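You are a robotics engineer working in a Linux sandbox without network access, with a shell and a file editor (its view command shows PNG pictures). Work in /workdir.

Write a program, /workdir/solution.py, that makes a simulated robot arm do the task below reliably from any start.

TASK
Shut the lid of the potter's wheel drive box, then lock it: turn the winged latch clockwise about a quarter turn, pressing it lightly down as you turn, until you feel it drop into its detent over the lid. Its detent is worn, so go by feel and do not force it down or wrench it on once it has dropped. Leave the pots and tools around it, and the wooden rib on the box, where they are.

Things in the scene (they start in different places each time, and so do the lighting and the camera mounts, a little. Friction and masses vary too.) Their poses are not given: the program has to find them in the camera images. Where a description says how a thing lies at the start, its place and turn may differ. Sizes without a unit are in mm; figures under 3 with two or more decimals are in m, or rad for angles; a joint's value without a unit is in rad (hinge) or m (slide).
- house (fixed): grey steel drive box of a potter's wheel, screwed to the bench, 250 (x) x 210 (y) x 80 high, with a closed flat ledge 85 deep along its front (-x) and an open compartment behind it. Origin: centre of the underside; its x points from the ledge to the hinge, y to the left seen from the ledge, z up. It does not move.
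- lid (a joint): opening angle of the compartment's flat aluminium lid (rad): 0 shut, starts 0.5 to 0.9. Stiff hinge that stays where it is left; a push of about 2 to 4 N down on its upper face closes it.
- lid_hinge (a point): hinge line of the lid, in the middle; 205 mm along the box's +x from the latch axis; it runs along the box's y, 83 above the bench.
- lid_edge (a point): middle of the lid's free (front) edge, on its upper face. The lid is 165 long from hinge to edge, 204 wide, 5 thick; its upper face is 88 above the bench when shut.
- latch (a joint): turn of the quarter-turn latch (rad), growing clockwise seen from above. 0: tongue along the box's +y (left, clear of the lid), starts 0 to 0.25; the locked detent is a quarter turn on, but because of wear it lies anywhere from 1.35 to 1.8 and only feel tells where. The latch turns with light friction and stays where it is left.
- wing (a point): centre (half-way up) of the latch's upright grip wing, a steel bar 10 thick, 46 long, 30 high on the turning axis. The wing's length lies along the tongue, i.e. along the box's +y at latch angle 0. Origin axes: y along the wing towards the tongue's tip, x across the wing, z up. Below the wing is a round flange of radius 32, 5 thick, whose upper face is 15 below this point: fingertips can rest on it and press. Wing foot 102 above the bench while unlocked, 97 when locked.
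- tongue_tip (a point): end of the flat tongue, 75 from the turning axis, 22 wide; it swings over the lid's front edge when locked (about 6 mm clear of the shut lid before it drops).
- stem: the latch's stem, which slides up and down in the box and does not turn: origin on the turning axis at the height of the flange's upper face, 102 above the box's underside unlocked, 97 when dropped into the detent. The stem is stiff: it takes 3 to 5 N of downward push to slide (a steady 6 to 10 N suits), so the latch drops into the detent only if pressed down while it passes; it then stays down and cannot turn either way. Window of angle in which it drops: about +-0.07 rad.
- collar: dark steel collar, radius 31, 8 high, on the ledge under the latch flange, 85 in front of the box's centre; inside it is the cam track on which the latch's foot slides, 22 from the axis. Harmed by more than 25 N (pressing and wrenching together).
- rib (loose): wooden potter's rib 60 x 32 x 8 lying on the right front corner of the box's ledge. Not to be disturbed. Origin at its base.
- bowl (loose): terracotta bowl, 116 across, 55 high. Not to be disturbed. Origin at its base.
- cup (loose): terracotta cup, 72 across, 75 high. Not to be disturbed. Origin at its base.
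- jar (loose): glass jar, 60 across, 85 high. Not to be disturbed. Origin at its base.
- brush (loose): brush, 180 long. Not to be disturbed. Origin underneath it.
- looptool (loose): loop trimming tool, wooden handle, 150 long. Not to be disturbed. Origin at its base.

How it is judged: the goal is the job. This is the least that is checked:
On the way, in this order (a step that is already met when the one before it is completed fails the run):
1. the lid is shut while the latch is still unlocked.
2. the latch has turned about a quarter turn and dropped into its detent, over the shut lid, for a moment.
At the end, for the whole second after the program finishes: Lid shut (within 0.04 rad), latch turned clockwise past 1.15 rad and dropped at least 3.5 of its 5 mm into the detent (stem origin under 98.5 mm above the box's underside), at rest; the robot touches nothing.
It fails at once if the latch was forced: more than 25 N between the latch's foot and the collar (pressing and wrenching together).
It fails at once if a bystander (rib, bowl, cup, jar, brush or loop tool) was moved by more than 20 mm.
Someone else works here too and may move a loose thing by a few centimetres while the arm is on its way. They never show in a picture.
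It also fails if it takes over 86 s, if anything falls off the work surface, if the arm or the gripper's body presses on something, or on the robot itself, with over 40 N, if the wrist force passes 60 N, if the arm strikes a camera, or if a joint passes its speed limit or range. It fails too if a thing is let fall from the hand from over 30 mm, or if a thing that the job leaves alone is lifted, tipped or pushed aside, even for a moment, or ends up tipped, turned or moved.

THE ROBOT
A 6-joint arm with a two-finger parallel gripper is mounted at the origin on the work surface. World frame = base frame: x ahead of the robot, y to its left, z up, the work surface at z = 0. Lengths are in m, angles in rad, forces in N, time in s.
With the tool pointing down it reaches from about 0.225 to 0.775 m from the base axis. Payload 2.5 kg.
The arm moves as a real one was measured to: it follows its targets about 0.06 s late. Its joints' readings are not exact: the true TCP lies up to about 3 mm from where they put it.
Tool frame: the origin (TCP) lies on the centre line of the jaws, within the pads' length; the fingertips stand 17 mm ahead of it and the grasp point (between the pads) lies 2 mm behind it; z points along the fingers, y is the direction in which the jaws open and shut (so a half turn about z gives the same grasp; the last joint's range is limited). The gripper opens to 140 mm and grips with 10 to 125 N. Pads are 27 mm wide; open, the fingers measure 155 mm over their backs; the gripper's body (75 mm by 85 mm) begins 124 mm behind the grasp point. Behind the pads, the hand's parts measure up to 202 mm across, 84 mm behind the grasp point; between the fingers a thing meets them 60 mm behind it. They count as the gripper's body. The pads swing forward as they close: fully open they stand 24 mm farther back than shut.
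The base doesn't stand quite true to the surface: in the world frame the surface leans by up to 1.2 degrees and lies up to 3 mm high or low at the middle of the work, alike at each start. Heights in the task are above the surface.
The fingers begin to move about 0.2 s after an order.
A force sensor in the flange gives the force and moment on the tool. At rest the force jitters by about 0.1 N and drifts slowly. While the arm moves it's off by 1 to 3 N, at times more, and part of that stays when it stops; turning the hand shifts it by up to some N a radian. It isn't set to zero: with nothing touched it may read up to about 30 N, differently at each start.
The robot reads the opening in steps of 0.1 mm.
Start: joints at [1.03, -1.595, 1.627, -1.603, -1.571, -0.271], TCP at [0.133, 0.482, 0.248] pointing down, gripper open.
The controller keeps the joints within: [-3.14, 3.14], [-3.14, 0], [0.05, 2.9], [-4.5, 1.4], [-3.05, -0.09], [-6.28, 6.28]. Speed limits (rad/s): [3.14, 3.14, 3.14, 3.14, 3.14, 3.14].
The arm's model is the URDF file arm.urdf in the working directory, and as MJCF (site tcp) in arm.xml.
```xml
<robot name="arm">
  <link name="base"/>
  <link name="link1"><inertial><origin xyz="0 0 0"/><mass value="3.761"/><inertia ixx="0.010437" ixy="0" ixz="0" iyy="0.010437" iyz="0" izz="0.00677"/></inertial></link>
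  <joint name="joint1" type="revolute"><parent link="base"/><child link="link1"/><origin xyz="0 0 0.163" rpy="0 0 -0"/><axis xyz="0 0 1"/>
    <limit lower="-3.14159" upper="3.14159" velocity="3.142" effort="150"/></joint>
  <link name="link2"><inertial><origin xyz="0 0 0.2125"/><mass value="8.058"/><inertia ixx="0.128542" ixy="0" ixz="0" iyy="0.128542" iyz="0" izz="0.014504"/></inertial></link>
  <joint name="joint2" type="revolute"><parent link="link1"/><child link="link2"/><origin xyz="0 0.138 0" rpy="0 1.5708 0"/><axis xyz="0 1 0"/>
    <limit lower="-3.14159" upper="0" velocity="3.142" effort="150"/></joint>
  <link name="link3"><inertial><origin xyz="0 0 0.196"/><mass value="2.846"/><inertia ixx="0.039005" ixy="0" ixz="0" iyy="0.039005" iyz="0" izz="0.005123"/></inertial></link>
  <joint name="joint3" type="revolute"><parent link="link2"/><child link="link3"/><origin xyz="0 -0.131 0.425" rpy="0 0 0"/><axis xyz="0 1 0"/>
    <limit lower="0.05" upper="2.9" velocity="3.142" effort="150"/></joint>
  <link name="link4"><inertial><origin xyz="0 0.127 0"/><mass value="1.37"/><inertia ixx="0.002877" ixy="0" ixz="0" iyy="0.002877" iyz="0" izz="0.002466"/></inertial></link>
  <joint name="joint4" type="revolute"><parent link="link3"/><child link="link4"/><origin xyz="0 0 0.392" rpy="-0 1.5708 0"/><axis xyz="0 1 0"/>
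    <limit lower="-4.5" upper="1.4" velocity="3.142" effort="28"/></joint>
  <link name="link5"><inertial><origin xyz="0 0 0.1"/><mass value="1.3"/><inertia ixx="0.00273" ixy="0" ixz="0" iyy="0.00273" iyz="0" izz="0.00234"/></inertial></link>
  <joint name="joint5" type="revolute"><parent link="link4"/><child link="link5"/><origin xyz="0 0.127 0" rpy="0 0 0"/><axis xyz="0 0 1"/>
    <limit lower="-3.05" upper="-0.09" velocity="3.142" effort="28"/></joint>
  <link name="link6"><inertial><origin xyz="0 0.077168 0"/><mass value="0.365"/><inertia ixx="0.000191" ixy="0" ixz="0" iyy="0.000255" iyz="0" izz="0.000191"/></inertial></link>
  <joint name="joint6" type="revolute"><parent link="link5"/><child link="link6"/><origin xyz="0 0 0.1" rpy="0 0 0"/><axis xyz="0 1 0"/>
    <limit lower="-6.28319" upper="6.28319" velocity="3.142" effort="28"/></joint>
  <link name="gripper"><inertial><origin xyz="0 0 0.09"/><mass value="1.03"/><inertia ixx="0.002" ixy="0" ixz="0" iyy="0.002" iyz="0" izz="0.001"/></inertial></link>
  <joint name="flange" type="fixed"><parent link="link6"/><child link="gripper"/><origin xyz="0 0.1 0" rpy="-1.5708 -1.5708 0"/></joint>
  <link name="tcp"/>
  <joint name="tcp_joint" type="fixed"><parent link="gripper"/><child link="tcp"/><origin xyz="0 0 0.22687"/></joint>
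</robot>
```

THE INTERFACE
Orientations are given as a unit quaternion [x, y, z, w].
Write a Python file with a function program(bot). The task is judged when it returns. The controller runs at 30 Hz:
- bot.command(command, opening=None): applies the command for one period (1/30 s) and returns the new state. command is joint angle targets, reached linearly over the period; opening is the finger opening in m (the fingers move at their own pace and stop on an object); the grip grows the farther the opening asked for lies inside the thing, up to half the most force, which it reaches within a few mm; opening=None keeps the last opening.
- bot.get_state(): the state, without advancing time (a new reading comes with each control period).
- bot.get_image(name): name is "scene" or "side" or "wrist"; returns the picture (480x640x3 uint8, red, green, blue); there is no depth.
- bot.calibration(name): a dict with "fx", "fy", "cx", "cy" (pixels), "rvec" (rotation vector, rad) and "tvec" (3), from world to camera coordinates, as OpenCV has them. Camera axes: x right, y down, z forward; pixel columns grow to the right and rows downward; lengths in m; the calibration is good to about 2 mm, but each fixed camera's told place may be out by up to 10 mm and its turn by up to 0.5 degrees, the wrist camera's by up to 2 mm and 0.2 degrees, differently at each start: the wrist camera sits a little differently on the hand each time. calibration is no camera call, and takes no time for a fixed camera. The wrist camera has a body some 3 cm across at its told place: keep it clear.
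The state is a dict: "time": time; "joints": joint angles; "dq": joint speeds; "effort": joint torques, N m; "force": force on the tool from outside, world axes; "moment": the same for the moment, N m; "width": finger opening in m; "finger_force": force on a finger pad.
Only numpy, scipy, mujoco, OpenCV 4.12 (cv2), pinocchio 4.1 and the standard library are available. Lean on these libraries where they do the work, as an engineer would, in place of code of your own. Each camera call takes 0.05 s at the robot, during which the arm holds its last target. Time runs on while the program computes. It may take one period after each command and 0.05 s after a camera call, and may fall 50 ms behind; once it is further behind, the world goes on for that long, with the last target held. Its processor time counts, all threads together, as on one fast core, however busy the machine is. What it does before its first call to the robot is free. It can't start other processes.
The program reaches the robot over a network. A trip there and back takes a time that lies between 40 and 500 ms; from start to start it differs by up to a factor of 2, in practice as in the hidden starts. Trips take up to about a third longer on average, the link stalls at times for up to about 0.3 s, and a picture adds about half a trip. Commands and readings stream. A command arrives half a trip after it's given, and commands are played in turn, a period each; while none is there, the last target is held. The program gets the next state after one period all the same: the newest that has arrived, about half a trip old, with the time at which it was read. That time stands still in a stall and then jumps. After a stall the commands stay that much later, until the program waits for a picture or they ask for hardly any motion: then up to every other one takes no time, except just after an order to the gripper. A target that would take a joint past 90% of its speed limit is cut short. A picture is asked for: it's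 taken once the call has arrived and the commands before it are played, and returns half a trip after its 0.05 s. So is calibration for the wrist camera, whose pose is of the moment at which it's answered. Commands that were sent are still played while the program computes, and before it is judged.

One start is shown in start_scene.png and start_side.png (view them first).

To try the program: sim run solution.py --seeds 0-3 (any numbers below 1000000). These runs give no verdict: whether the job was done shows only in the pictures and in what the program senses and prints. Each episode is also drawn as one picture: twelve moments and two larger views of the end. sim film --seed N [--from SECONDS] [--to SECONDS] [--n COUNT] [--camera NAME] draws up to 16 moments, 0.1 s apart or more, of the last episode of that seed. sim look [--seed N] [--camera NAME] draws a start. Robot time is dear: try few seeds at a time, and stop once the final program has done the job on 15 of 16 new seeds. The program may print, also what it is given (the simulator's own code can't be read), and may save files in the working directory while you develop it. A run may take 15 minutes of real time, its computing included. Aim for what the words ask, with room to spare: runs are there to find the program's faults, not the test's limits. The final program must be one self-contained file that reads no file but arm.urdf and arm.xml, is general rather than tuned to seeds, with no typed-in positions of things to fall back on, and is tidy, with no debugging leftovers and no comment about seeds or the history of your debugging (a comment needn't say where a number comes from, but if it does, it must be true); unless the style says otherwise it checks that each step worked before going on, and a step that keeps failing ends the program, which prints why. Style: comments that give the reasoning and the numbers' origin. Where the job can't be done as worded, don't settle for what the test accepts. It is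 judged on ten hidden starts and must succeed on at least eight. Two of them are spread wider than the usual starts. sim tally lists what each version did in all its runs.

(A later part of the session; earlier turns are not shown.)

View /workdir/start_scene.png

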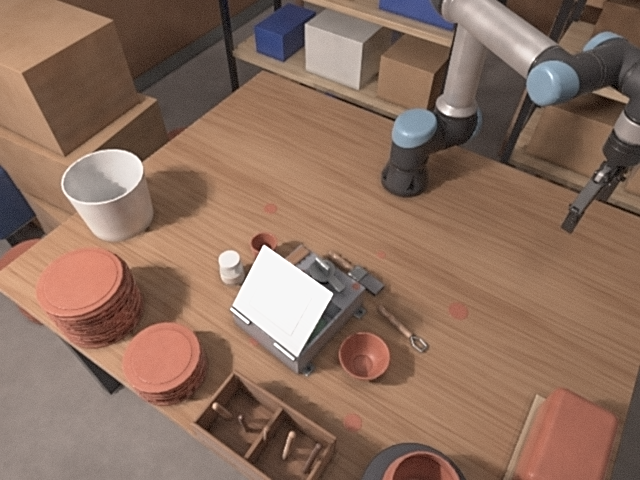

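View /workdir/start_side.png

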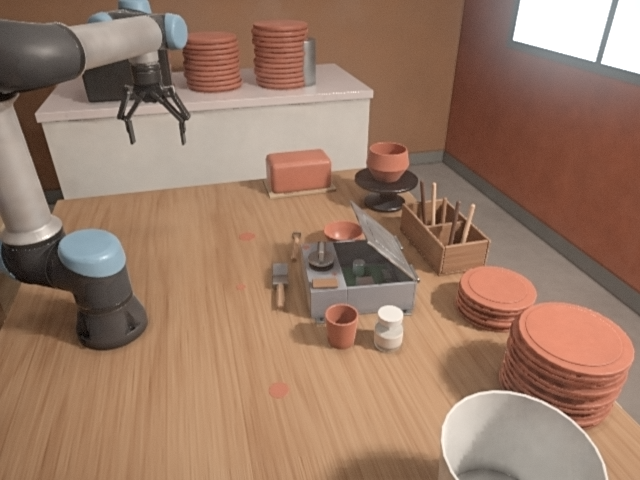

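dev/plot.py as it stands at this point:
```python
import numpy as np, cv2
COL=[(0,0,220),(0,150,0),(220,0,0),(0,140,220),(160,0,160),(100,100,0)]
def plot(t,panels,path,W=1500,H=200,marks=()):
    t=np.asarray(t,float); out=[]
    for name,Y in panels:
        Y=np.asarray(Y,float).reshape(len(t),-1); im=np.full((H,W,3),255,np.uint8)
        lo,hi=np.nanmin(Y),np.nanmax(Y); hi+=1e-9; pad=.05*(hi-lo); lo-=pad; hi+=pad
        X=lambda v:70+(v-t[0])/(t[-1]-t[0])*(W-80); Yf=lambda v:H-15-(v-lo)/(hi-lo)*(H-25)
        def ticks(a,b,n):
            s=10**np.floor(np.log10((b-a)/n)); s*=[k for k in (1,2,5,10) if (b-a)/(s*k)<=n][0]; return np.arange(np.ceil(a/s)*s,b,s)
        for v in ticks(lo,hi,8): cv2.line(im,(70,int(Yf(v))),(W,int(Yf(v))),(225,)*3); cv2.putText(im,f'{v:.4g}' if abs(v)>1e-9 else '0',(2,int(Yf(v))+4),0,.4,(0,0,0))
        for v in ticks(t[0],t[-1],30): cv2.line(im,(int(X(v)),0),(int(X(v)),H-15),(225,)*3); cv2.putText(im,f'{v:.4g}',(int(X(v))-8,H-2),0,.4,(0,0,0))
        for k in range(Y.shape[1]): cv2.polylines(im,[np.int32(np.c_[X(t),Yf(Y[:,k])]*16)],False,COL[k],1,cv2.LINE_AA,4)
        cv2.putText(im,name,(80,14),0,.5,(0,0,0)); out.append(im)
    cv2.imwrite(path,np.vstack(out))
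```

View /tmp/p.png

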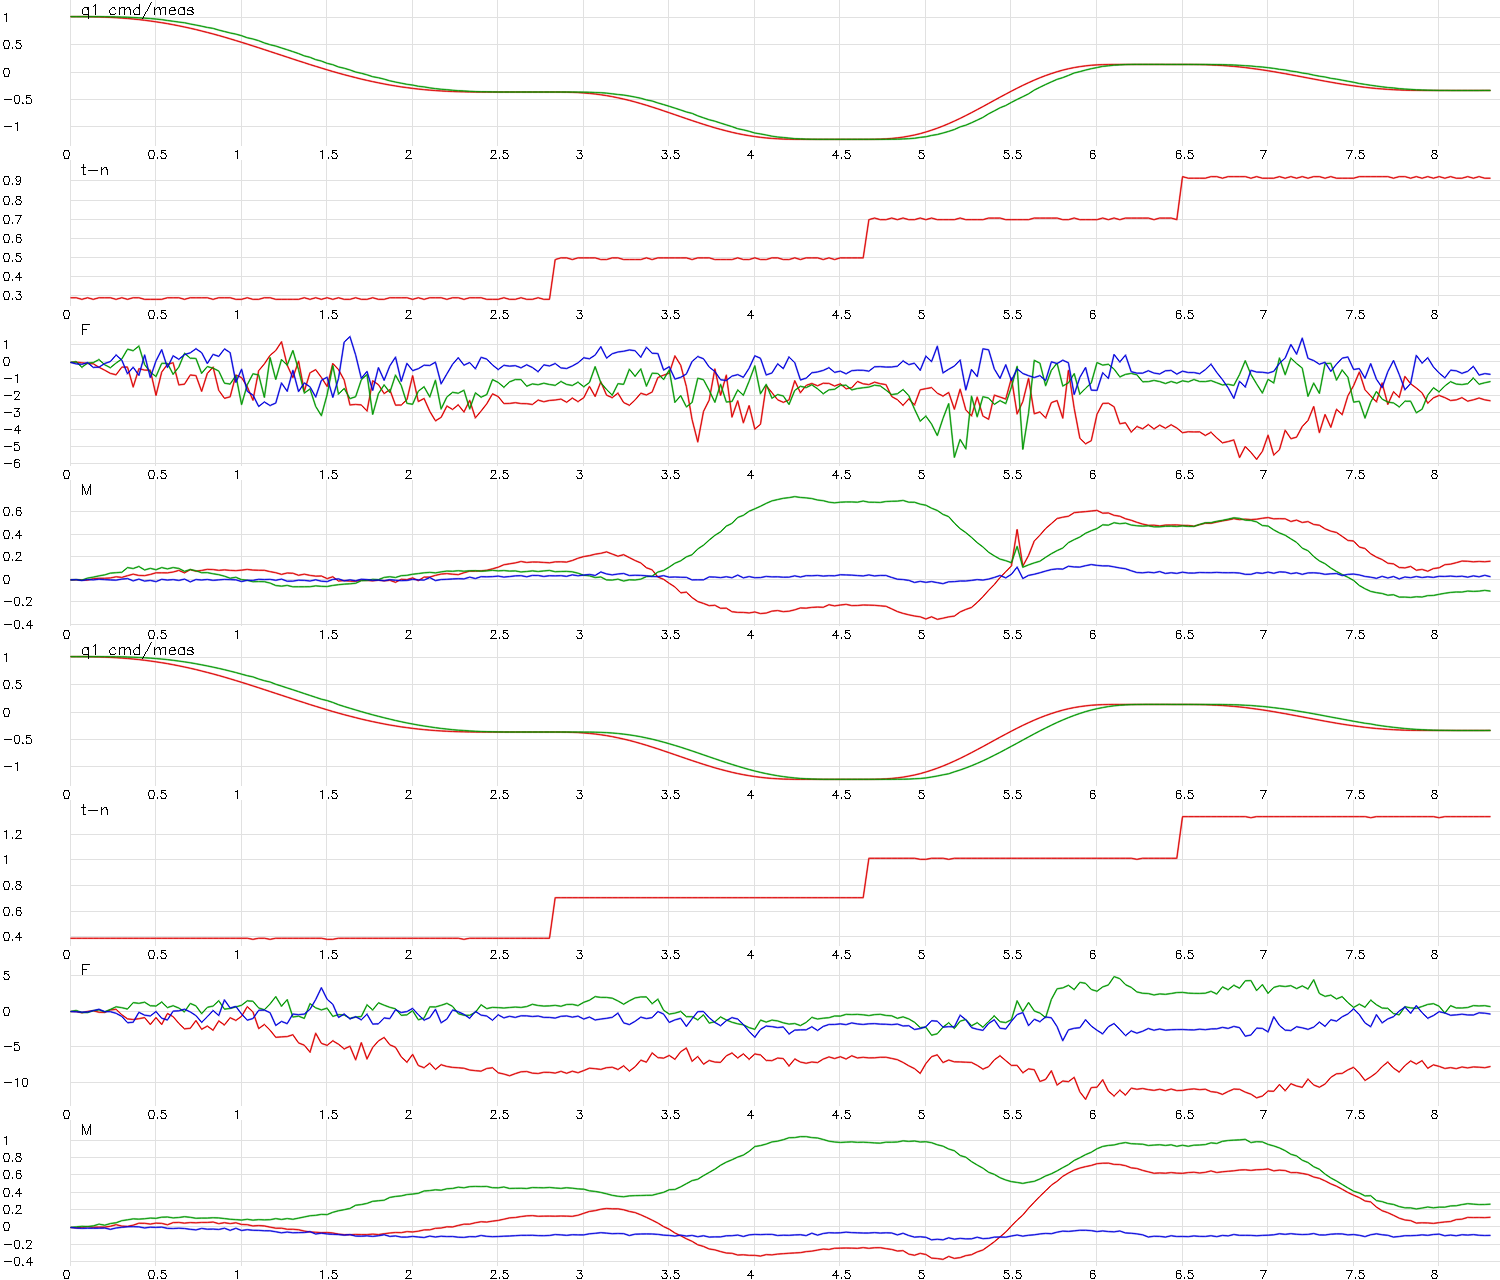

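```bash
cd /workdir; python3 - <<'E'
import pickle,cv2,numpy as np,glob
rows=[]
for k,f in enumerate(sorted(glob.glob('data/p1_*'))):
    o,log=pickle.load(open(f,'rb'))
    cs=[[(290,190),(365,185),(325,220)],[(240,150),(295,185),(255,195)]][k]
    rows.append(np.hstack([cv2.resize(x[1][v-70:v+70,u-80:u+80,::-1],None,fx=4,fy=4,interpolation=cv2.INTER_CUBIC) for x,(u,v) in zip(o[3:],cs)]))
cv2.imwrite('/tmp/m.png',np.vstack(rows))
E
```

View /tmp/m.png

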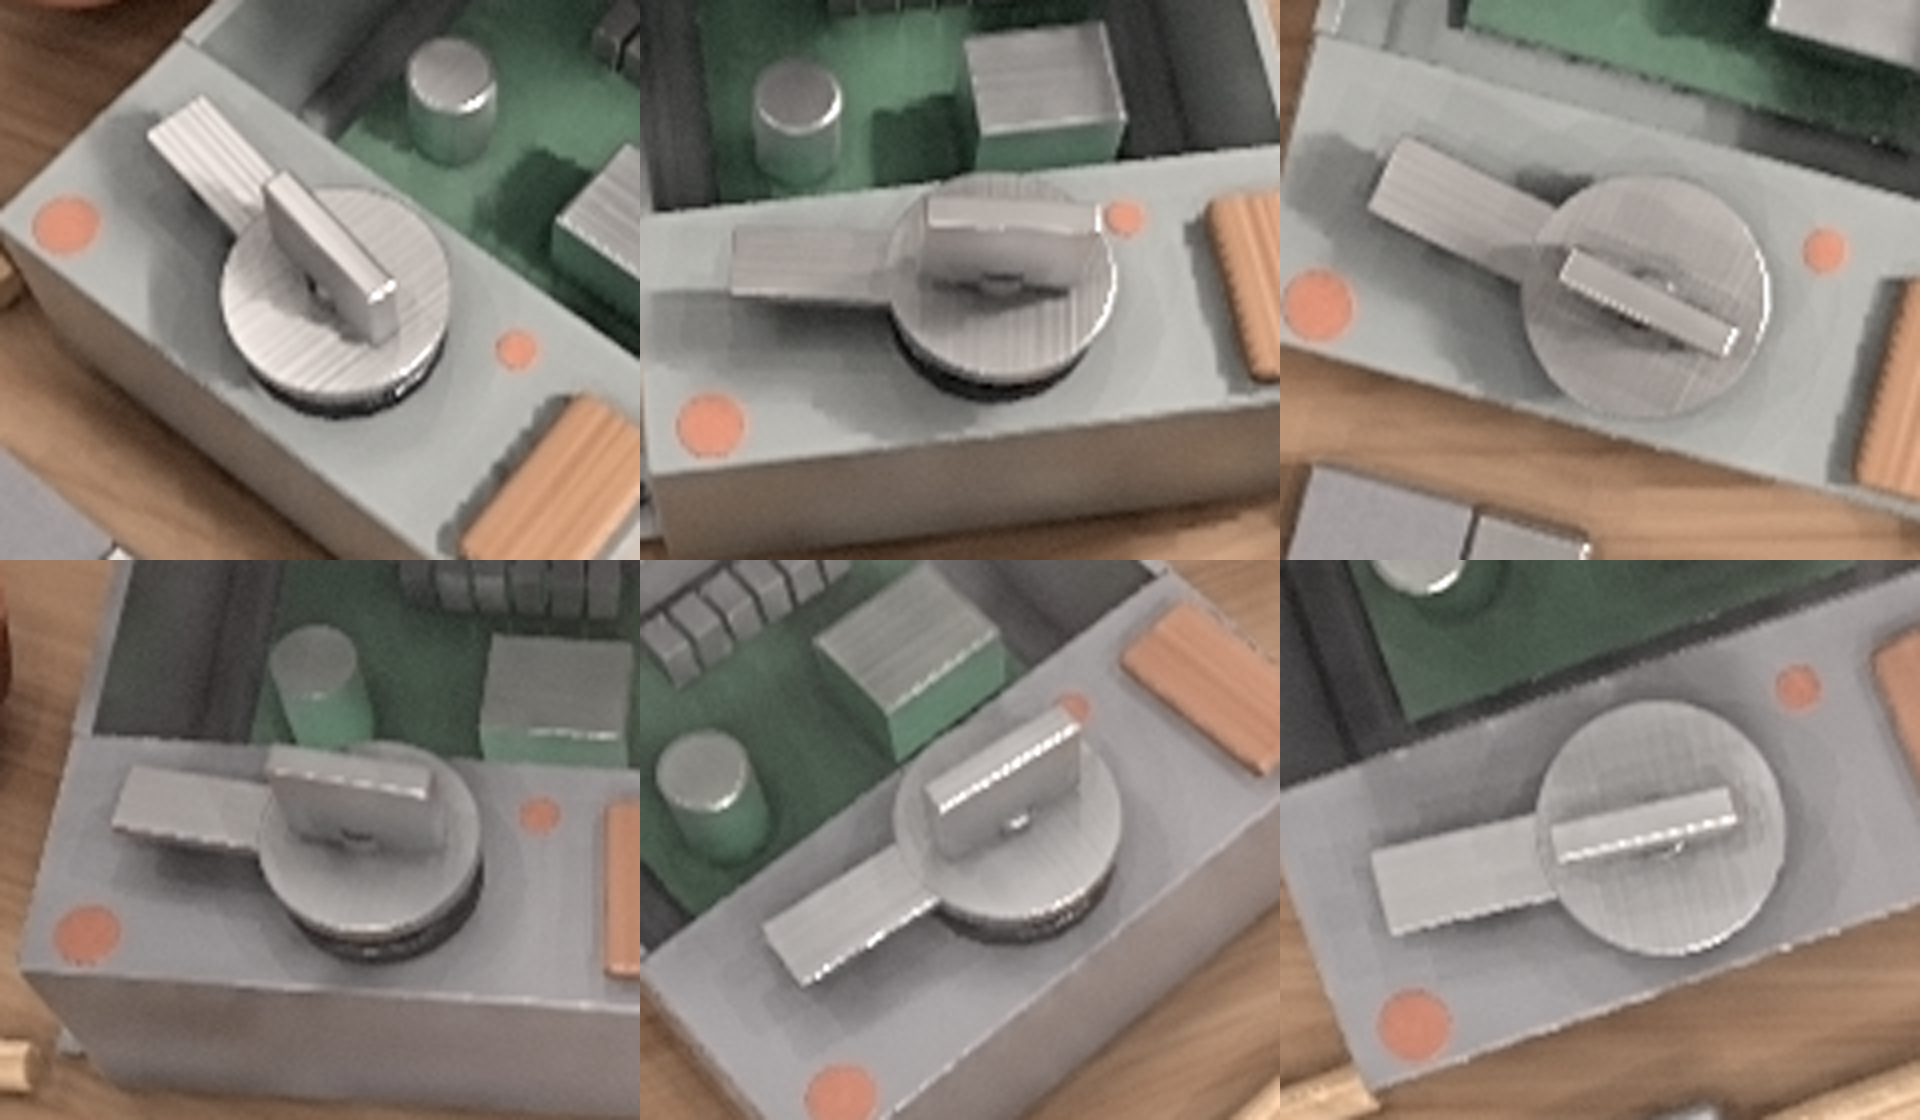

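```bash
cd /workdir; cat > dev/vision.py <<'E'
import cv2
import mujoco
import numpy as np
from scipy.ndimage import map_coordinates, maximum_filter
from scipy.optimize import least_squares
from scipy.spatial.transform import Rotation

# ---------------------------------------------------------------- the box
# Dimensions from the task description, in m, in the box's frame.
HALF_X, HALF_Y, RIM_Z = 0.125, 0.105, 0.080
LEDGE_BACK_X = -0.040
LATCH_X = -0.085
HINGE = np.array([0.120, 0.0, 0.083])
LID_LENGTH, LID_HALF_WIDTH, LID_THICK = 0.165, 0.102, 0.005
FLANGE_Z, FLANGE_R = 0.102, 0.032
WING_HALF = np.array([0.005, 0.023, 0.015])
TONGUE_LENGTH, TONGUE_HALF_WIDTH = 0.075, 0.011
TONGUE_Z = 0.097        # 6 mm over the shut lid, plus a plate taken to be 3 thick
DROP = 0.005

# What is estimated: the box's pose, its two joints, and the wrist camera's mounting error.
X, Y, Z, ROLL, PITCH, YAW, LID, LATCH = range(8)
CAM_SHIFT, CAM_TURN = slice(8, 11), slice(11, 14)
N_PARAMS = 14
HOUSE_PART, LID_PART, LATCH_PART = range(3)


def rot(axes, angles):
    return Rotation.from_euler(axes, angles).as_matrix()


def box_frame(est):
    return rot("xyz", est[[ROLL, PITCH, YAW]]), est[[X, Y, Z]]


def part_frames(est):
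    """World rotation and origin of the house, the lid (on its hinge) and the latch."""
    R, p = box_frame(est)
    return [(R, p),
            (R @ rot("y", est[LID]), p + R @ HINGE),
            (R @ rot("z", -est[LATCH]), p + R @ [LATCH_X, 0, 0])]


# Blocks that hide edges behind them: part, lower corner, upper corner.
SOLIDS = [(HOUSE_PART, [-HALF_X, -HALF_Y, 0], [HALF_X, HALF_Y, RIM_Z]),
          (LID_PART, [-LID_LENGTH, -LID_HALF_WIDTH, 0], [0, LID_HALF_WIDTH, LID_THICK]),
          (LATCH_PART, [-0.005, -0.023, FLANGE_Z], [0.005, 0.023, FLANGE_Z + 0.030]),
          (LATCH_PART, [-0.028, -0.028, RIM_Z], [0.028, 0.028, FLANGE_Z - 0.002])]


def wire_model():
    """Points along the edges that show in a picture: part, place and direction."""
    rows = []

    def line(part, a, b, step):
        a, b = np.array(a, float), np.array(b, float)
        length = np.linalg.norm(b - a)
        n = max(2, round(length / step))
        rows.extend([part, *(a + (b - a) * (i + 0.5) / n), *((b - a) / length)] for i in range(n))

    def rectangle(part, x0, x1, y0, y1, z, step):
        corners = [(x0, y0, z), (x1, y0, z), (x1, y1, z), (x0, y1, z)]
        for i in range(4):
            line(part, corners[i - 1], corners[i], step)

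    for z in (0, RIM_Z):
        rectangle(HOUSE_PART, -HALF_X, HALF_X, -HALF_Y, HALF_Y, z, 0.010)
    for x in (-HALF_X, HALF_X):
        for y in (-HALF_Y, HALF_Y):
            line(HOUSE_PART, (x, y, 0), (x, y, RIM_Z), 0.010)
    line(HOUSE_PART, (LEDGE_BACK_X, -HALF_Y, RIM_Z), (LEDGE_BACK_X, HALF_Y, RIM_Z), 0.010)
    rectangle(LID_PART, -LID_LENGTH, 0, -LID_HALF_WIDTH, LID_HALF_WIDTH, LID_THICK, 0.010)
    rectangle(LATCH_PART, -0.005, 0.005, -0.023, 0.023, FLANGE_Z + 0.030, 0.004)
    w = TONGUE_HALF_WIDTH
    for x in (-w, w):
        line(LATCH_PART, (x, FLANGE_R + 0.003, TONGUE_Z), (x, TONGUE_LENGTH, TONGUE_Z), 0.003)
    line(LATCH_PART, (-w, TONGUE_LENGTH, TONGUE_Z), (w, TONGUE_LENGTH, TONGUE_Z), 0.003)
    for a in np.linspace(0, 2 * np.pi, 48, endpoint=False):
        c, s = np.cos(a), np.sin(a)
        rows.append([LATCH_PART, FLANGE_R * c, FLANGE_R * s, FLANGE_Z, -s, c, 0])
    rows = np.array(rows)
    return rows[:, 0].astype(int), rows[:, 1:4], rows[:, 4:7]


WIRE_PART, WIRE_POINT, WIRE_DIRECTION = wire_model()


def posed_wires(est):
    frames = part_frames(est)
    R = np.array([f[0] for f in frames])[WIRE_PART]
    p = np.array([f[1] for f in frames])[WIRE_PART]
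    return np.einsum("nij,nj->ni", R, WIRE_POINT) + p, np.einsum("nij,nj->ni", R, WIRE_DIRECTION)


def in_sight(est, points, eye):
    """Which points can be seen from the eye: a slab test against each solid."""
    frames, seen = part_frames(est), np.ones(len(points), bool)
    for part, low, high in SOLIDS:
        R, p = frames[part]
        start, ray = (eye - p) @ R, (points - eye) @ R + 1e-12
        # Shrunk by 0.3 mm, so that a solid doesn't hide its own near edges.
        a, b = (np.add(low, 3e-4) - start) / ray, (np.subtract(high, 3e-4) - start) / ray
        enter, leave = np.minimum(a, b).max(1), np.maximum(a, b).min(1)
        seen &= ~((enter < leave) & (enter < 1))
    return seen


# ---------------------------------------------------------------- seeing
class View:
    """One calibrated picture."""
    BINS = 12       # edge directions told apart

    def __init__(self, image, calibration, on_wrist):
        self.on_wrist = on_wrist
        self.focal = np.array([calibration["fx"], calibration["fy"]])
        self.centre = np.array([calibration["cx"], calibration["cy"]])
        self.R = Rotation.from_rotvec(np.ravel(calibration["rvec"])).as_matrix()
        self.t = np.ravel(calibration["tvec"])
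        self.eye = -self.R.T @ self.t
        self.lab = cv2.cvtColor(image.astype(np.float32) / 255, cv2.COLOR_RGB2Lab)
        # Colour counts double: grain and shadows differ in lightness, steel and wood in colour.
        smooth = cv2.GaussianBlur(self.lab * np.float32([1, 2, 2]), (0, 0), 0.8)
        self.gx = cv2.Sobel(smooth, cv2.CV_32F, 1, 0, scale=1 / 8)
        self.gy = cv2.Sobel(smooth, cv2.CV_32F, 0, 1, scale=1 / 8)
        self.maps = {}

    def project(self, points, est=None):
        p = points @ self.R.T + self.t
        if self.on_wrist and est is not None:
            p = p + np.cross(est[CAM_TURN], p) + est[CAM_SHIFT]
        return p[..., :2] / np.maximum(p[..., 2:], 1e-3) * self.focal + self.centre

    def usable(self, uv):
        u, v = uv[..., 0], uv[..., 1]
        ok = (u > 4) & (u < 635) & (v > 4) & (v < 475)
        if self.on_wrist:       # the open hand fills the picture's lower corners and bottom
            ok &= (v < 265) | ((np.abs(u - 320) < 110) & (v < 385))
        return ok

    def wires(self, est):
        """The model's visible points: indices, pixels, and unit normals in the picture."""
        points, directions = posed_wires(est)
        uv = self.project(points, est)
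        along = self.project(points + 1e-3 * directions, est) - uv
        normal = along[:, ::-1] * [-1, 1] / (np.linalg.norm(along, axis=1, keepdims=True) + 1e-9)
        index = np.flatnonzero(in_sight(est, points, self.eye) & self.usable(uv))
        return index, uv[index], normal[index]

    def edge_maps(self, slack):
        """Per direction, how clearly (0..1) an edge runs within slack pixels of each pixel."""
        if slack not in self.maps:
            xx, xy, yy = (cv2.transform(a * b, np.ones((1, 3))) for a, b in
                          ((self.gx, self.gx), (self.gx, self.gy), (self.gy, self.gy)))
            angles = np.arange(self.BINS) * np.pi / self.BINS
            across = [cv2.sqrt(np.abs(c * c * xx + 2 * c * s * xy + s * s * yy))
                      for c, s in np.float32([np.cos(angles), np.sin(angles)]).T]
            disc = cv2.getStructuringElement(cv2.MORPH_ELLIPSE, (2 * slack + 1,) * 2)
            maps = []
            for k in range(self.BINS):
                clear = np.maximum(across[k] - 2 * across[k - self.BINS // 2], 0)
                near = cv2.blur(cv2.dilate(clear / (clear + 3), disc), (slack + 1 | 1,) * 2)
                maps.append(near - cv2.blur(near, (41, 41)) / 2)      # clutter scores less
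            self.maps[slack] = np.array(maps)
        return self.maps[slack]

    def match(self, est, shifts, slack, part=None):
        """Mean edge score of the model (or one part) for each of many small world shifts."""
        index, _, normal = self.wires(est)
        if part is not None:
            keep = WIRE_PART[index] == part
            index, normal = index[keep], normal[keep]
        if not len(index):
            return np.zeros(len(shifts))
        bins = np.rint(np.arctan2(normal[:, 1], normal[:, 0]) / np.pi * self.BINS).astype(int)
        uv = np.rint(self.project(posed_wires(est)[0][index] + shifts[:, None], est)).astype(int)
        maps = self.edge_maps(slack)
        return maps[bins % self.BINS, uv[..., 1].clip(0, 479), uv[..., 0].clip(0, 639)].mean(1)

    def find_edges(self, est, reach):
        """For each visible model point, the edge within reach pixels along its normal."""
        index, uv, normal = self.wires(est)
        steps = np.arange(-reach, reach + 0.25, 0.5)
        along = normal[:, ::-1] * [1, -1]
        slope = 0
        for side in (-1.5, 0, 1.5):
            at = np.float32((uv + side * along)[:, None] + steps[:, None] * normal[:, None])
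            gx, gy = (cv2.remap(g, at, None, cv2.INTER_LINEAR) for g in (self.gx, self.gy))
            slope = slope + (gx * normal[:, None, :1] + gy * normal[:, None, 1:]) / 3
        strength = np.linalg.norm(slope, axis=2)
        mid, before, after = strength[:, 1:-1], strength[:, :-2], strength[:, 2:]
        merit = ((mid > before) & (mid >= after) & (mid > 1)) * np.sqrt(mid)
        merit *= np.exp(-(steps[1:-1] / reach) ** 2)
        rows = np.flatnonzero(merit.max(1) > 0)
        k = merit[rows].argmax(1)
        b, m, a = before[rows, k], mid[rows, k], after[rows, k]
        offset = steps[k + 1] + 0.25 * (b - a) / (b - 2 * m + a)       # the parabola's top
        return index[rows], uv[rows] + offset[:, None] * normal[rows], normal[rows]


def grid(half, step):
    axis = np.arange(-half, half + step / 2, step)
    return np.array([(x, y, 0) for x in axis for y in axis])


def changed(est, index, value):
    est = est.copy()
    est[index] = value
    return est


def search_pose(views, est, shifts, yaws, lids, slack):
    """The best-matching place, yaw and lid angle on a grid, and its score."""
    best = (-np.inf, est)
    for yaw in yaws:
        for lid in lids:
            trial = changed(est, [YAW, LID], [yaw, lid])
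            score = np.mean([v.match(trial, shifts, slack) for v in views], axis=0)
            trial[[X, Y, Z]] += shifts[score.argmax()]
            best = max(best, (score.max(), trial), key=lambda b: b[0])
    return best


def search_joint(views, est, joint, angles, slack):
    part = LID_PART if joint == LID else LATCH_PART
    scores = [sum(v.match(changed(est, joint, a), np.zeros((1, 3)), slack, part)[0] for v in views)
              for a in angles]
    return changed(est, joint, angles[np.argmax(scores)])


def locate_roughly(views):
    """The box in the fixed cameras: grey places within the arm's reach, told apart by edges."""
    cells = grid(0.8, 0.02)
    radius = np.linalg.norm(cells, axis=1)
    cells = cells[(radius > 0.3) & (radius < 0.8)]
    core = np.array([p + [0, 0, z] for p in grid(0.07, 0.035) for z in (0.02, 0.07)])
    greyness = np.ones(len(cells))
    for view in views:
        chroma = np.linalg.norm(view.lab[..., 1:], axis=2) / (view.lab[..., 0] + 16)
        grey = np.clip(1.5 - 1.5 * chroma / np.median(chroma), 0, 1)      # the median is the bench
        uv = view.project(cells[:, None] + core).astype(int)
        seen = grey[uv[..., 1].clip(0, 479), uv[..., 0].clip(0, 639)] * view.usable(uv)
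        greyness *= seen.mean(1)
    found = []
    for _ in range(3):
        cell = cells[greyness.argmax()]
        greyness[np.linalg.norm(cells - cell, axis=1) < 0.15] = 0
        # The ledge must face the robot, give or take, for the latch to be within reach.
        yaws = np.arctan2(cell[1], cell[0]) + np.arange(-1.2, 1.21, 0.1)
        est = changed(np.zeros(N_PARAMS), [X, Y, Z], cell)
        found.append(search_pose(views, est, grid(0.06, 0.01), yaws, (0.5, 0.7, 0.9), 4))
    return sorted(found, key=lambda f: -f[0])


def refine(views, est, reaches):
    """Least-squares fit of the model to the edges in the wrist views."""
    # Spreads that the task gives for the bench's height and lean and for the camera's mount.
    spread = np.array([1, 1, 0.006, 0.012, 0.012, 1, 1, 1] + [0.0012] * 3 + [0.002] * 3)
    expected = np.where(spread < 1, 0, est)
    for reach in reaches:
        edges = [v.find_edges(est, reach) for v in views]

        def misfit(e):
            points = posed_wires(e)[0]
            pixels = [((v.project(points[i], e) - uv) * n).sum(1) for v, (i, uv, n) in zip(views, edges)]
            r = np.concatenate(pixels) / (reach / 4)
            # Cauchy loss on the pixels only. Neighbours on an edge share their errors, so count a third.
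            return np.r_[np.sign(r) * np.sqrt(np.log1p(r * r)) * reach / 4 / 1.5, (e - expected) / spread]

        est = least_squares(misfit, est, x_scale=np.minimum(spread, 0.01), max_nfev=6).x
    return est


def support(views, est, part):
    """The share of a part's visible model points that have an edge within 1.5 pixels."""
    hits = total = 0
    points = posed_wires(est)[0]
    for view in views:
        index, uv, _ = view.find_edges(est, 3)
        near = np.linalg.norm(view.project(points[index], est) - uv, axis=1) < 1.5
        hits += np.sum(near & (WIRE_PART[index] == part))
        total += np.sum(WIRE_PART[view.wires(est)[0]] == part)
    return hits / max(total, 1)
E
cat > dev/tv.py <<'E'
import sys,pickle,glob,time; sys.path.insert(0,'dev')
from vision import *
np.set_printoptions(precision=4,suppress=True,linewidth=200)
def draw(img,v,est,sc=2):
    im=cv2.resize(img[:,:,::-1],None,fx=sc,fy=sc,interpolation=cv2.INTER_CUBIC)
    i,uv,n=v.wires(est)
    for k,p in zip(i,uv): cv2.circle(im,tuple(np.int32(((p+.5)*sc-.5)*8)),10,[(0,255,0),(255,0,0),(0,0,255)][WIRE_PART[k]],-1,cv2.LINE_AA,3)
    return im
if __name__=='__main__':
  for k,f in enumerate(sorted(glob.glob('data/p1_*'))):
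    o,log=pickle.load(open(f,'rb')); t=time.process_time()
    V=[View(im,c,n=='wrist') for n,im,c in o]
    found=locate_roughly(V[:2]); print(time.process_time()-t)
    for s,e in found: print(s,e[:8])
    e0=e=found[0][1]; W=V[2:]
    s,e=search_pose(W[:2],e,grid(.03,.005),e[YAW]+np.arange(-.15,.16,.05),[e[LID]],4); print(s,e[:8])
    e=search_joint(W,e,LID,np.arange(0,1.2,.03),3)
    e=refine(W,e,[8,5]); e=search_joint(W,e,LATCH,np.arange(-.2,.6,.03),1); e=refine(W,e,[4,3,2.5]); print(e,[support(W,e,p) for p in range(3)],time.process_time()-t)
    ims=[draw(x[1],v,e0 if i<2 else e)[:700,250:950] for i,(x,v) in enumerate(zip(o,V))]
    cv2.imwrite(f'/tmp/m{k}.png',np.vstack([np.hstack(ims[0:3]),np.hstack(ims[3:6])]))
E
python3 dev/tv.py
```

View /tmp/m0.png

```text
1.868520225
0.41493654 [ 0.57 -0.03  0.    0.    0.   -0.3   0.7   0.  ]
0.25222188 [ 0.54   -0.1     0.      0.      0.     -0.1783  0.9     0.    ]
0.20364738 [ 0.62   -0.56    0.      0.      0.     -1.8787  0.9     0.    ]
0.4414344 [ 0.56 -0.04  0.    0.    0.   -0.3   0.7   0.  ]
[ 0.5623 -0.0373 -0.0017  0.004   0.0051 -0.2739  0.7181  0.1833  0.0004  0.0019  0.0009 -0.0014  0.0015  0.0004] [np.float64(0.9651162790697675), np.float64(0.856140350877193), np.float64(0.8568075117370892)] 4.269908229
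1.9058346749999995
0.41782033 [0.6    0.07   0.     0.     0.     0.3326 0.5    0.    ]
0.20344362 [0.47   0.04   0.     0.     0.     0.2355 0.9    0.    ]
0.20118763 [-0.21    0.19    0.      0.      0.      3.1655  0.7     0.    ]
0.41839808 [0.595  0.08   0.     0.     0.     0.3326 0.5    0.    ]
[ 0.5941  0.079  -0.0019  0.0061  0.0063  0.3261  0.6306  0.1188 -0.0011  0.0018  0.0005 -0.0019  0.0001 -0.0008] [np.float64(0.9225941422594143), np.float64(0.9104477611940298), np.float64(0.8591549295774648)] 3.5673392649999993
```

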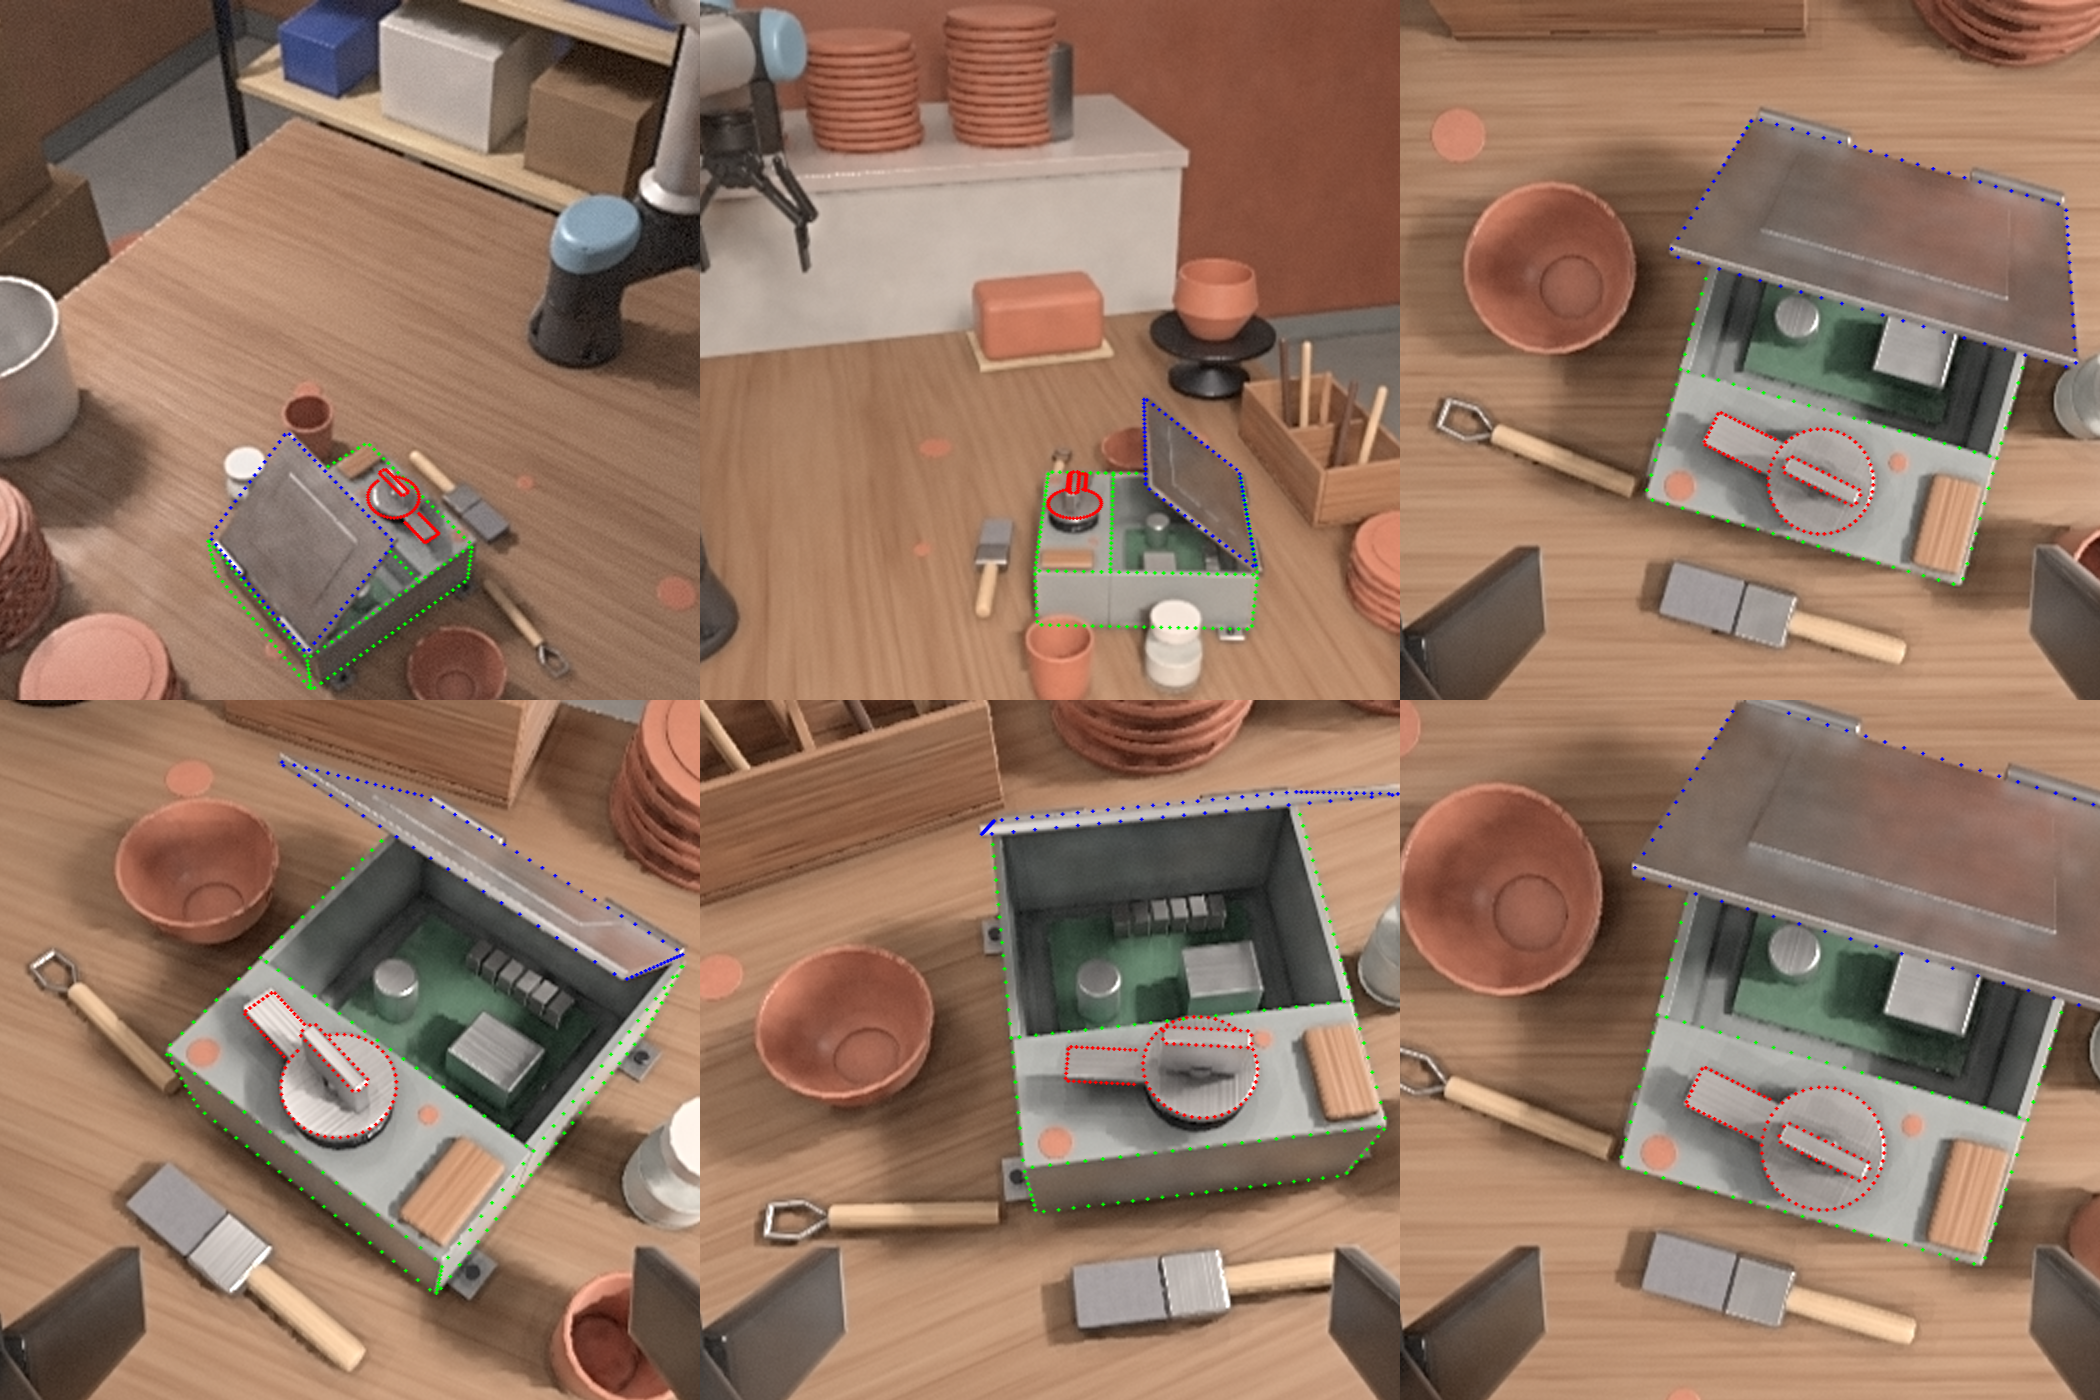

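```bash
cd /workdir; cat > dev/arm.py <<'E'


# ---------------------------------------------------------------- moving
DT = 1 / 30
TIP = 0.017             # the fingertips stand this far ahead of the TCP
PAD_HALF_WIDTH = 0.0135
OPEN = 0.140
UP = np.array([0.0, 0.0, 1.0])
HAND_DOWN = np.diag([1.0, -1.0, -1.0])


class Failure(Exception):
    """A step that could not be done; the text says why."""


def ease(u):
    return u ** 3 * (10 - 15 * u + 6 * u * u)


class Arm:
    """Streams tool poses to the robot and keeps its latest readings."""

    def __init__(self, bot):
        self.model = mujoco.MjModel.from_xml_path("arm.xml")
        self.data = mujoco.MjData(self.model)
        self.bot = bot
        self.state = bot.get_state()
        self.q = np.array(self.state["joints"])
        self.p, self.R = self.forward(self.q)
        self.zero = np.zeros(6)

    def forward(self, q):
        self.data.qpos[:] = q
        mujoco.mj_kinematics(self.model, self.data)
        return self.data.site_xpos[0].copy(), self.data.site_xmat[0].reshape(3, 3).copy()

    def inverse(self, p, R):
        q, jacobian = self.q.copy(), np.zeros((6, 6))
        for _ in range(60):
            p_now, R_now = self.forward(q)
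            error = np.r_[p - p_now, Rotation.from_matrix(R @ R_now.T).as_rotvec()]
            if np.abs(error).max() < 1e-7:
                low, high = self.model.jnt_range.T
                if np.all((q > low + 0.02) & (q < high - 0.02)):
                    return q
                break
            mujoco.mj_comPos(self.model, self.data)
            mujoco.mj_jacSite(self.model, self.data, jacobian[:3], jacobian[3:], 0)
            step = np.linalg.solve(jacobian, error)
            q += step * min(1, 0.3 / np.abs(step).max())
        raise Failure(f"the hand can't reach {np.round(p, 3)}")

    def step(self, p, R, opening=None):
        self.q, self.p, self.R = self.inverse(p, R), np.array(p), R
        self.state = self.bot.command(self.q, opening)

    def hold(self, seconds, opening=None):
        for _ in range(round(seconds / DT)):
            self.step(self.p, self.R, opening)

    def swing(self, p, R, opening=None):
        """A quick move through free space, straight in the joints, at up to 1.9 rad/s."""
        start, goal = self.q, self.inverse(p, R)
        n = round(max(0.8, np.abs(goal - start).max()) / DT)
        for i in range(1, n + 1):
            self.state = self.bot.command(start + (goal - start) * ease(i / n), opening)
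        self.q, self.p, self.R = goal, np.array(p), R

    def glide(self, p, seconds, opening=None, limit=np.inf):
        """A straight move; gives up and returns False if the force passes the limit."""
        start, n = self.p, round(seconds / DT)
        for i in range(1, n + 1):
            self.step(start + (p - start) * ease(i / n), self.R, opening)
            if np.linalg.norm(self.wrench()[:3]) > limit:
                return False
        return True

    def wrench(self):
        return np.r_[self.state["force"], self.state["moment"]] - self.zero

    def mean_wrench(self, seconds):
        readings = []
        for _ in range(round(seconds / DT)):
            self.hold(DT)
            readings.append(self.wrench())
        return np.mean(readings, axis=0)

    def tare(self):
        self.hold(0.35)
        self.zero = self.zero + self.mean_wrench(0.25)

    def look(self):
        self.hold(0.2)
        return View(self.bot.get_image("wrist"), self.bot.calibration("wrist"), on_wrist=True)
E
cat > dev/rec.py <<'E'


import pickle as _pk
class _Rec:
    def __init__(s,bot): s.b=bot; s.log=[]; s.ims=[]; s.cals=[]; s.marks=[]
    def command(s,q,opening=None):
        st=s.b.command(q,opening); s.log.append((np.array(q),opening,st)); return st
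    def get_state(s): return s.b.get_state()
    def get_image(s,n): im=s.b.get_image(n); s.ims.append((n,im)); return im
    def calibration(s,n): c=s.b.calibration(n); s.cals.append((n,c)); return c
_program=program
def program(bot):
    import sys
    np.set_printoptions(precision=4,suppress=True,linewidth=200)
    r=_Rec(bot)
    try: _program(r)
    finally:
        tag='%06d'%(int(abs(r.cals[0][1]['tvec'][0])*1e7)%1000000); print('tag',tag)
        _pk.dump((r.log,r.ims,r.cals),open(f'data/r_{tag}.pkl','wb'))
E
cat > dev/exp1.py <<'E'

def program(bot):
    arm=Arm(bot)
    fixed=[View(bot.get_image(n),bot.calibration(n),False) for n in ('scene','side')]
    est=locate_roughly(fixed)[0][1]; print(est[:8])
    R,p=box_frame(est); views=[]
    arm.glide(arm.p+.08*UP,.6)
    arm.swing(p+R@[-.09,0,.31],R@rot('y',-.15)@HAND_DOWN); views.append(arm.look())
    arm.swing(p+R@[-.16,-.04,.25],R@rot('yz',[-.5,.3])@HAND_DOWN); views.append(arm.look())
    s,est=search_pose(views,est,grid(.03,.005),est[YAW]+np.arange(-.15,.16,.05),[est[LID]],4)
    est=search_joint(views,est,LID,np.arange(0,1.2,.03),3)
    est=refine(views,est,[8,5]); est=search_joint(views,est,LATCH,np.arange(-.2,.6,.03),1); est=refine(views,est,[4,3]); print(est,[support(views,est,k) for k in range(3)])
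    R,p=box_frame(est)
    def tcp(a): return p+R@(HINGE+rot('y',a)@[-.145,0,LID_THICK]+[PAD_HALF_WIDTH,0,TIP])
    a0=est[LID]+.12
    arm.swing(tcp(a0)+.03*UP,R@HAND_DOWN,0.0); arm.glide(tcp(a0),.5); arm.tare(); print('lid start',arm.state['time'])
    n=90
    for i in range(1,n+1):
        arm.step(tcp(a0+(.045-a0)*ease(i/n)),arm.R)
        if np.linalg.norm(arm.wrench()[:3])>18: print('hit');break
    arm.hold(.4)
    for i in range(150):
        arm.step(arm.p-R[:,2]*.003*DT,arm.R)
        if arm.wrench()[2]>10: break
    print('shut',arm.state['time'],arm.p-tcp(0)); arm.hold(.5)
    arm.glide(arm.p+.08*UP,.8); est[LID]=0
    axis=p+R@[LATCH_X,0,0]; v2=[]
    arm.swing(axis+R@[0,0,.18],R@HAND_DOWN,OPEN); arm.hold(.5); v2.append(arm.look())
    arm.swing(axis+R@[0,0,.18],R@rot('z',np.pi/2-est[LATCH])@HAND_DOWN); v2.append(arm.look())
    est=refine(v2,est,[5,3,2.5]); print(est,[support(v2,est,k) for k in range(3)])
    R,p=box_frame(est); axis=p+R@[LATCH_X,0,0]; up=R[:,2]
    Rh=R@rot('z',np.pi/2-est[LATCH])@HAND_DOWN
    arm.swing(axis+up*.165,Rh,.024); arm.hold(1); arm.tare()
    print(arm.glide(axis+up*(FLANGE_Z+TIP+.005),1.5,limit=8)); arm.tare(); print('creep',arm.state['time'])
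    for i in range(300):
        arm.step(arm.p-up*.0015*DT,arm.R)
        if arm.wrench()[2]>6: break
    print('flange',arm.state['time'],arm.p-axis-up*(FLANGE_Z+TIP)); arm.hold(1)
    arm.glide(arm.p+up*.002,.4); arm.tare()
    for w in np.arange(.016,.0069,-.001):
        arm.hold(.5,w); print(w,arm.state['time'],arm.state['width'],arm.state['finger_force'],arm.R.T@arm.wrench()[:3],arm.wrench()[5])
        if np.linalg.norm(arm.wrench()[:3])>20: break
    y=arm.R[:,1]
    for d in (.0005,-.001,.0005): arm.glide(arm.p+y*d,.3); arm.hold(.4); print('y',d,arm.R.T@arm.wrench()[:3],arm.wrench()[5])
    for i in range(200):
        arm.step(arm.p-up*.001*DT,arm.R)
        if arm.wrench()[2]>6: break
    print('press',arm.state['time']); arm.hold(1); print('turn',arm.state['time'])
    for i in range(90):
        arm.step(arm.p,Rotation.from_rotvec(-up*.2*DT).as_matrix()@arm.R)
        if np.linalg.norm(arm.wrench()[:3])>18: break
    arm.hold(.6); arm.hold(1,.03); arm.glide(arm.p+up*.06,1)
E
cat > dev/show.py <<'E'
import sys,pickle; sys.path.insert(0,'dev')
import numpy as np, mujoco
from plot import plot
m=mujoco.MjModel.from_xml_path('arm.xml'); d=mujoco.MjData(m)
def fk(q):
    d.qpos[:]=q; mujoco.mj_kinematics(m,d); R=d.site_xmat[0].reshape(3,3); return np.r_[d.site_xpos[0],np.arctan2(R[1,0],R[0,0])]
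log,ims,cals=pickle.load(open(f'data/r_{sys.argv[1]}.pkl','rb'))
t0,t1=float(sys.argv[2]),float(sys.argv[3])
log=[l for l in log if t0<=l[2]['time']<=t1]
g=lambda k:np.array([l[2][k] for l in log]); t=g('time')
C=np.array([fk(l[0]) for l in log]); M=np.array([fk(l[2]['joints']) for l in log])
F=g('force')-g('force')[:5].mean(0); T=g('moment')-g('moment')[:5].mean(0)
plot(t,[('z cmd/meas mm',np.c_[C[:,2],M[:,2]]*1e3),('xy cmd, meas mm',np.c_[C[:,:2]-C[0,:2],M[:,:2]-C[0,:2]]*1e3),('yaw',np.unwrap(np.c_[C[:,3],M[:,3]],axis=0)),('Fz',F[:,2]),('Fxy',F[:,:2]),('Mz',T[:,2]),('Mxy',T[:,:2]),('width mm, finger N',np.c_[np.minimum(g('width')*1e3,30),g('finger_force')])],sys.argv[4] if len(sys.argv)>4 else '/tmp/p.png',H=170)
E
cat dev/vision.py dev/arm.py dev/exp1.py dev/rec.py > dev/run.py; sim run dev/run.py --seeds 3
```

```text
seed 3: ran (45.34 s, 3.13 s of it while the program computed)
  peaks (forces smoothed over 0.04 s; joint_speed as a share of its limit): {'wrist_N': 15.3, 'joint_speed': 0.6}
  printed:
    [ 0.59 -0.01  0.    0.    0.    0.1   0.5   0.  ]
    [ 0.5901 -0.0013 -0.0016  0.0052  0.0132  0.0722  0.5439  0.1144  0.      0.0007  0.     -0.0012  0.0001 -0.0001] [np.float64(0.9608938547486033), np.float64(0.9375), np.float64(0.9441860465116279)]
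    lid start 8.9167
    shut 14.7167 [ 0.0004  0.     -0.0007]
    [ 0.5897 -0.0001 -0.002   0.0079  0.0121  0.0717  0.0054  0.0941  0.0011  0.0007  0.0002 -0.0002  0.0004 -0.0001] [np.float64(0.9763779527559056), np.float64(1.0), np.float64(0.8976744186046511)]
    True
    creep 24.2
    flange 28.1 [-0.      0.     -0.0008]
    0.016 30.6 0.016093 1.0331999883055687 [-0.1639 -2.3459 -1.1959] 0.009155308060010622
    0.015 31.1 0.015162 6.019079089164734 [-0.056  -3.4834 -2.3523] 0.004955375505365157
    0.013999999999999999 31.6083 0.014497000000000001 12.986851239111274 [ 0.1974 -3.5193 -3.2231] 0.0036700552523690616
    0.012999999999999998 32.1 0.013832 20.796393547207117 [ 0.2684 -4.1368 -3.9581] 0.006783758457170372
    0.011999999999999997 32.6 0.013034 29.046907648444176 [ 0.4825 -4.471  -4.7821] 0.0075238892424176265
    0.010999999999999996 33.1083 0.012369000000000002 37.43167765438557 [ 0.7639 -4.7155 -5.6509] 0.006648415327940312
    0.009999999999999995 33.6 0.011704 45.8788700401783 [ 0.6201 -5.1451 -6.0684] 0.012112216406576143
    0.008999999999999994 34.1083 0.011039 54.381435960531235 [ 0.6329 -5.2819 -6.6806] 0.012166939315904984
    0.007999999999999993 34.6083 0.010507 61.33094698190689 [ 0.5416 -5.2077 -6.9708] 0.0049746557605187605
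    0.006999999999999992 35.1 0.010507 61.330828964710236 [ 0.6723 -5.5003 -6.8915] 0.021179992922518334
    y 0.0005 [ 0.7557 -8.7005 -8.6052] 0.01597579055195638
    y -0.001 [ 0.0324 -1.0968 -2.2777] 0.0018005854659833148
    y 0.0005 [ 0.6332 -5.1165 -5.2104] 0.007696429277215505
    press 37.3667
    turn 38.3667
    tag 912282
seed 3 drawn, picture: /workdir/pics/film_5_3.png
1 run
```

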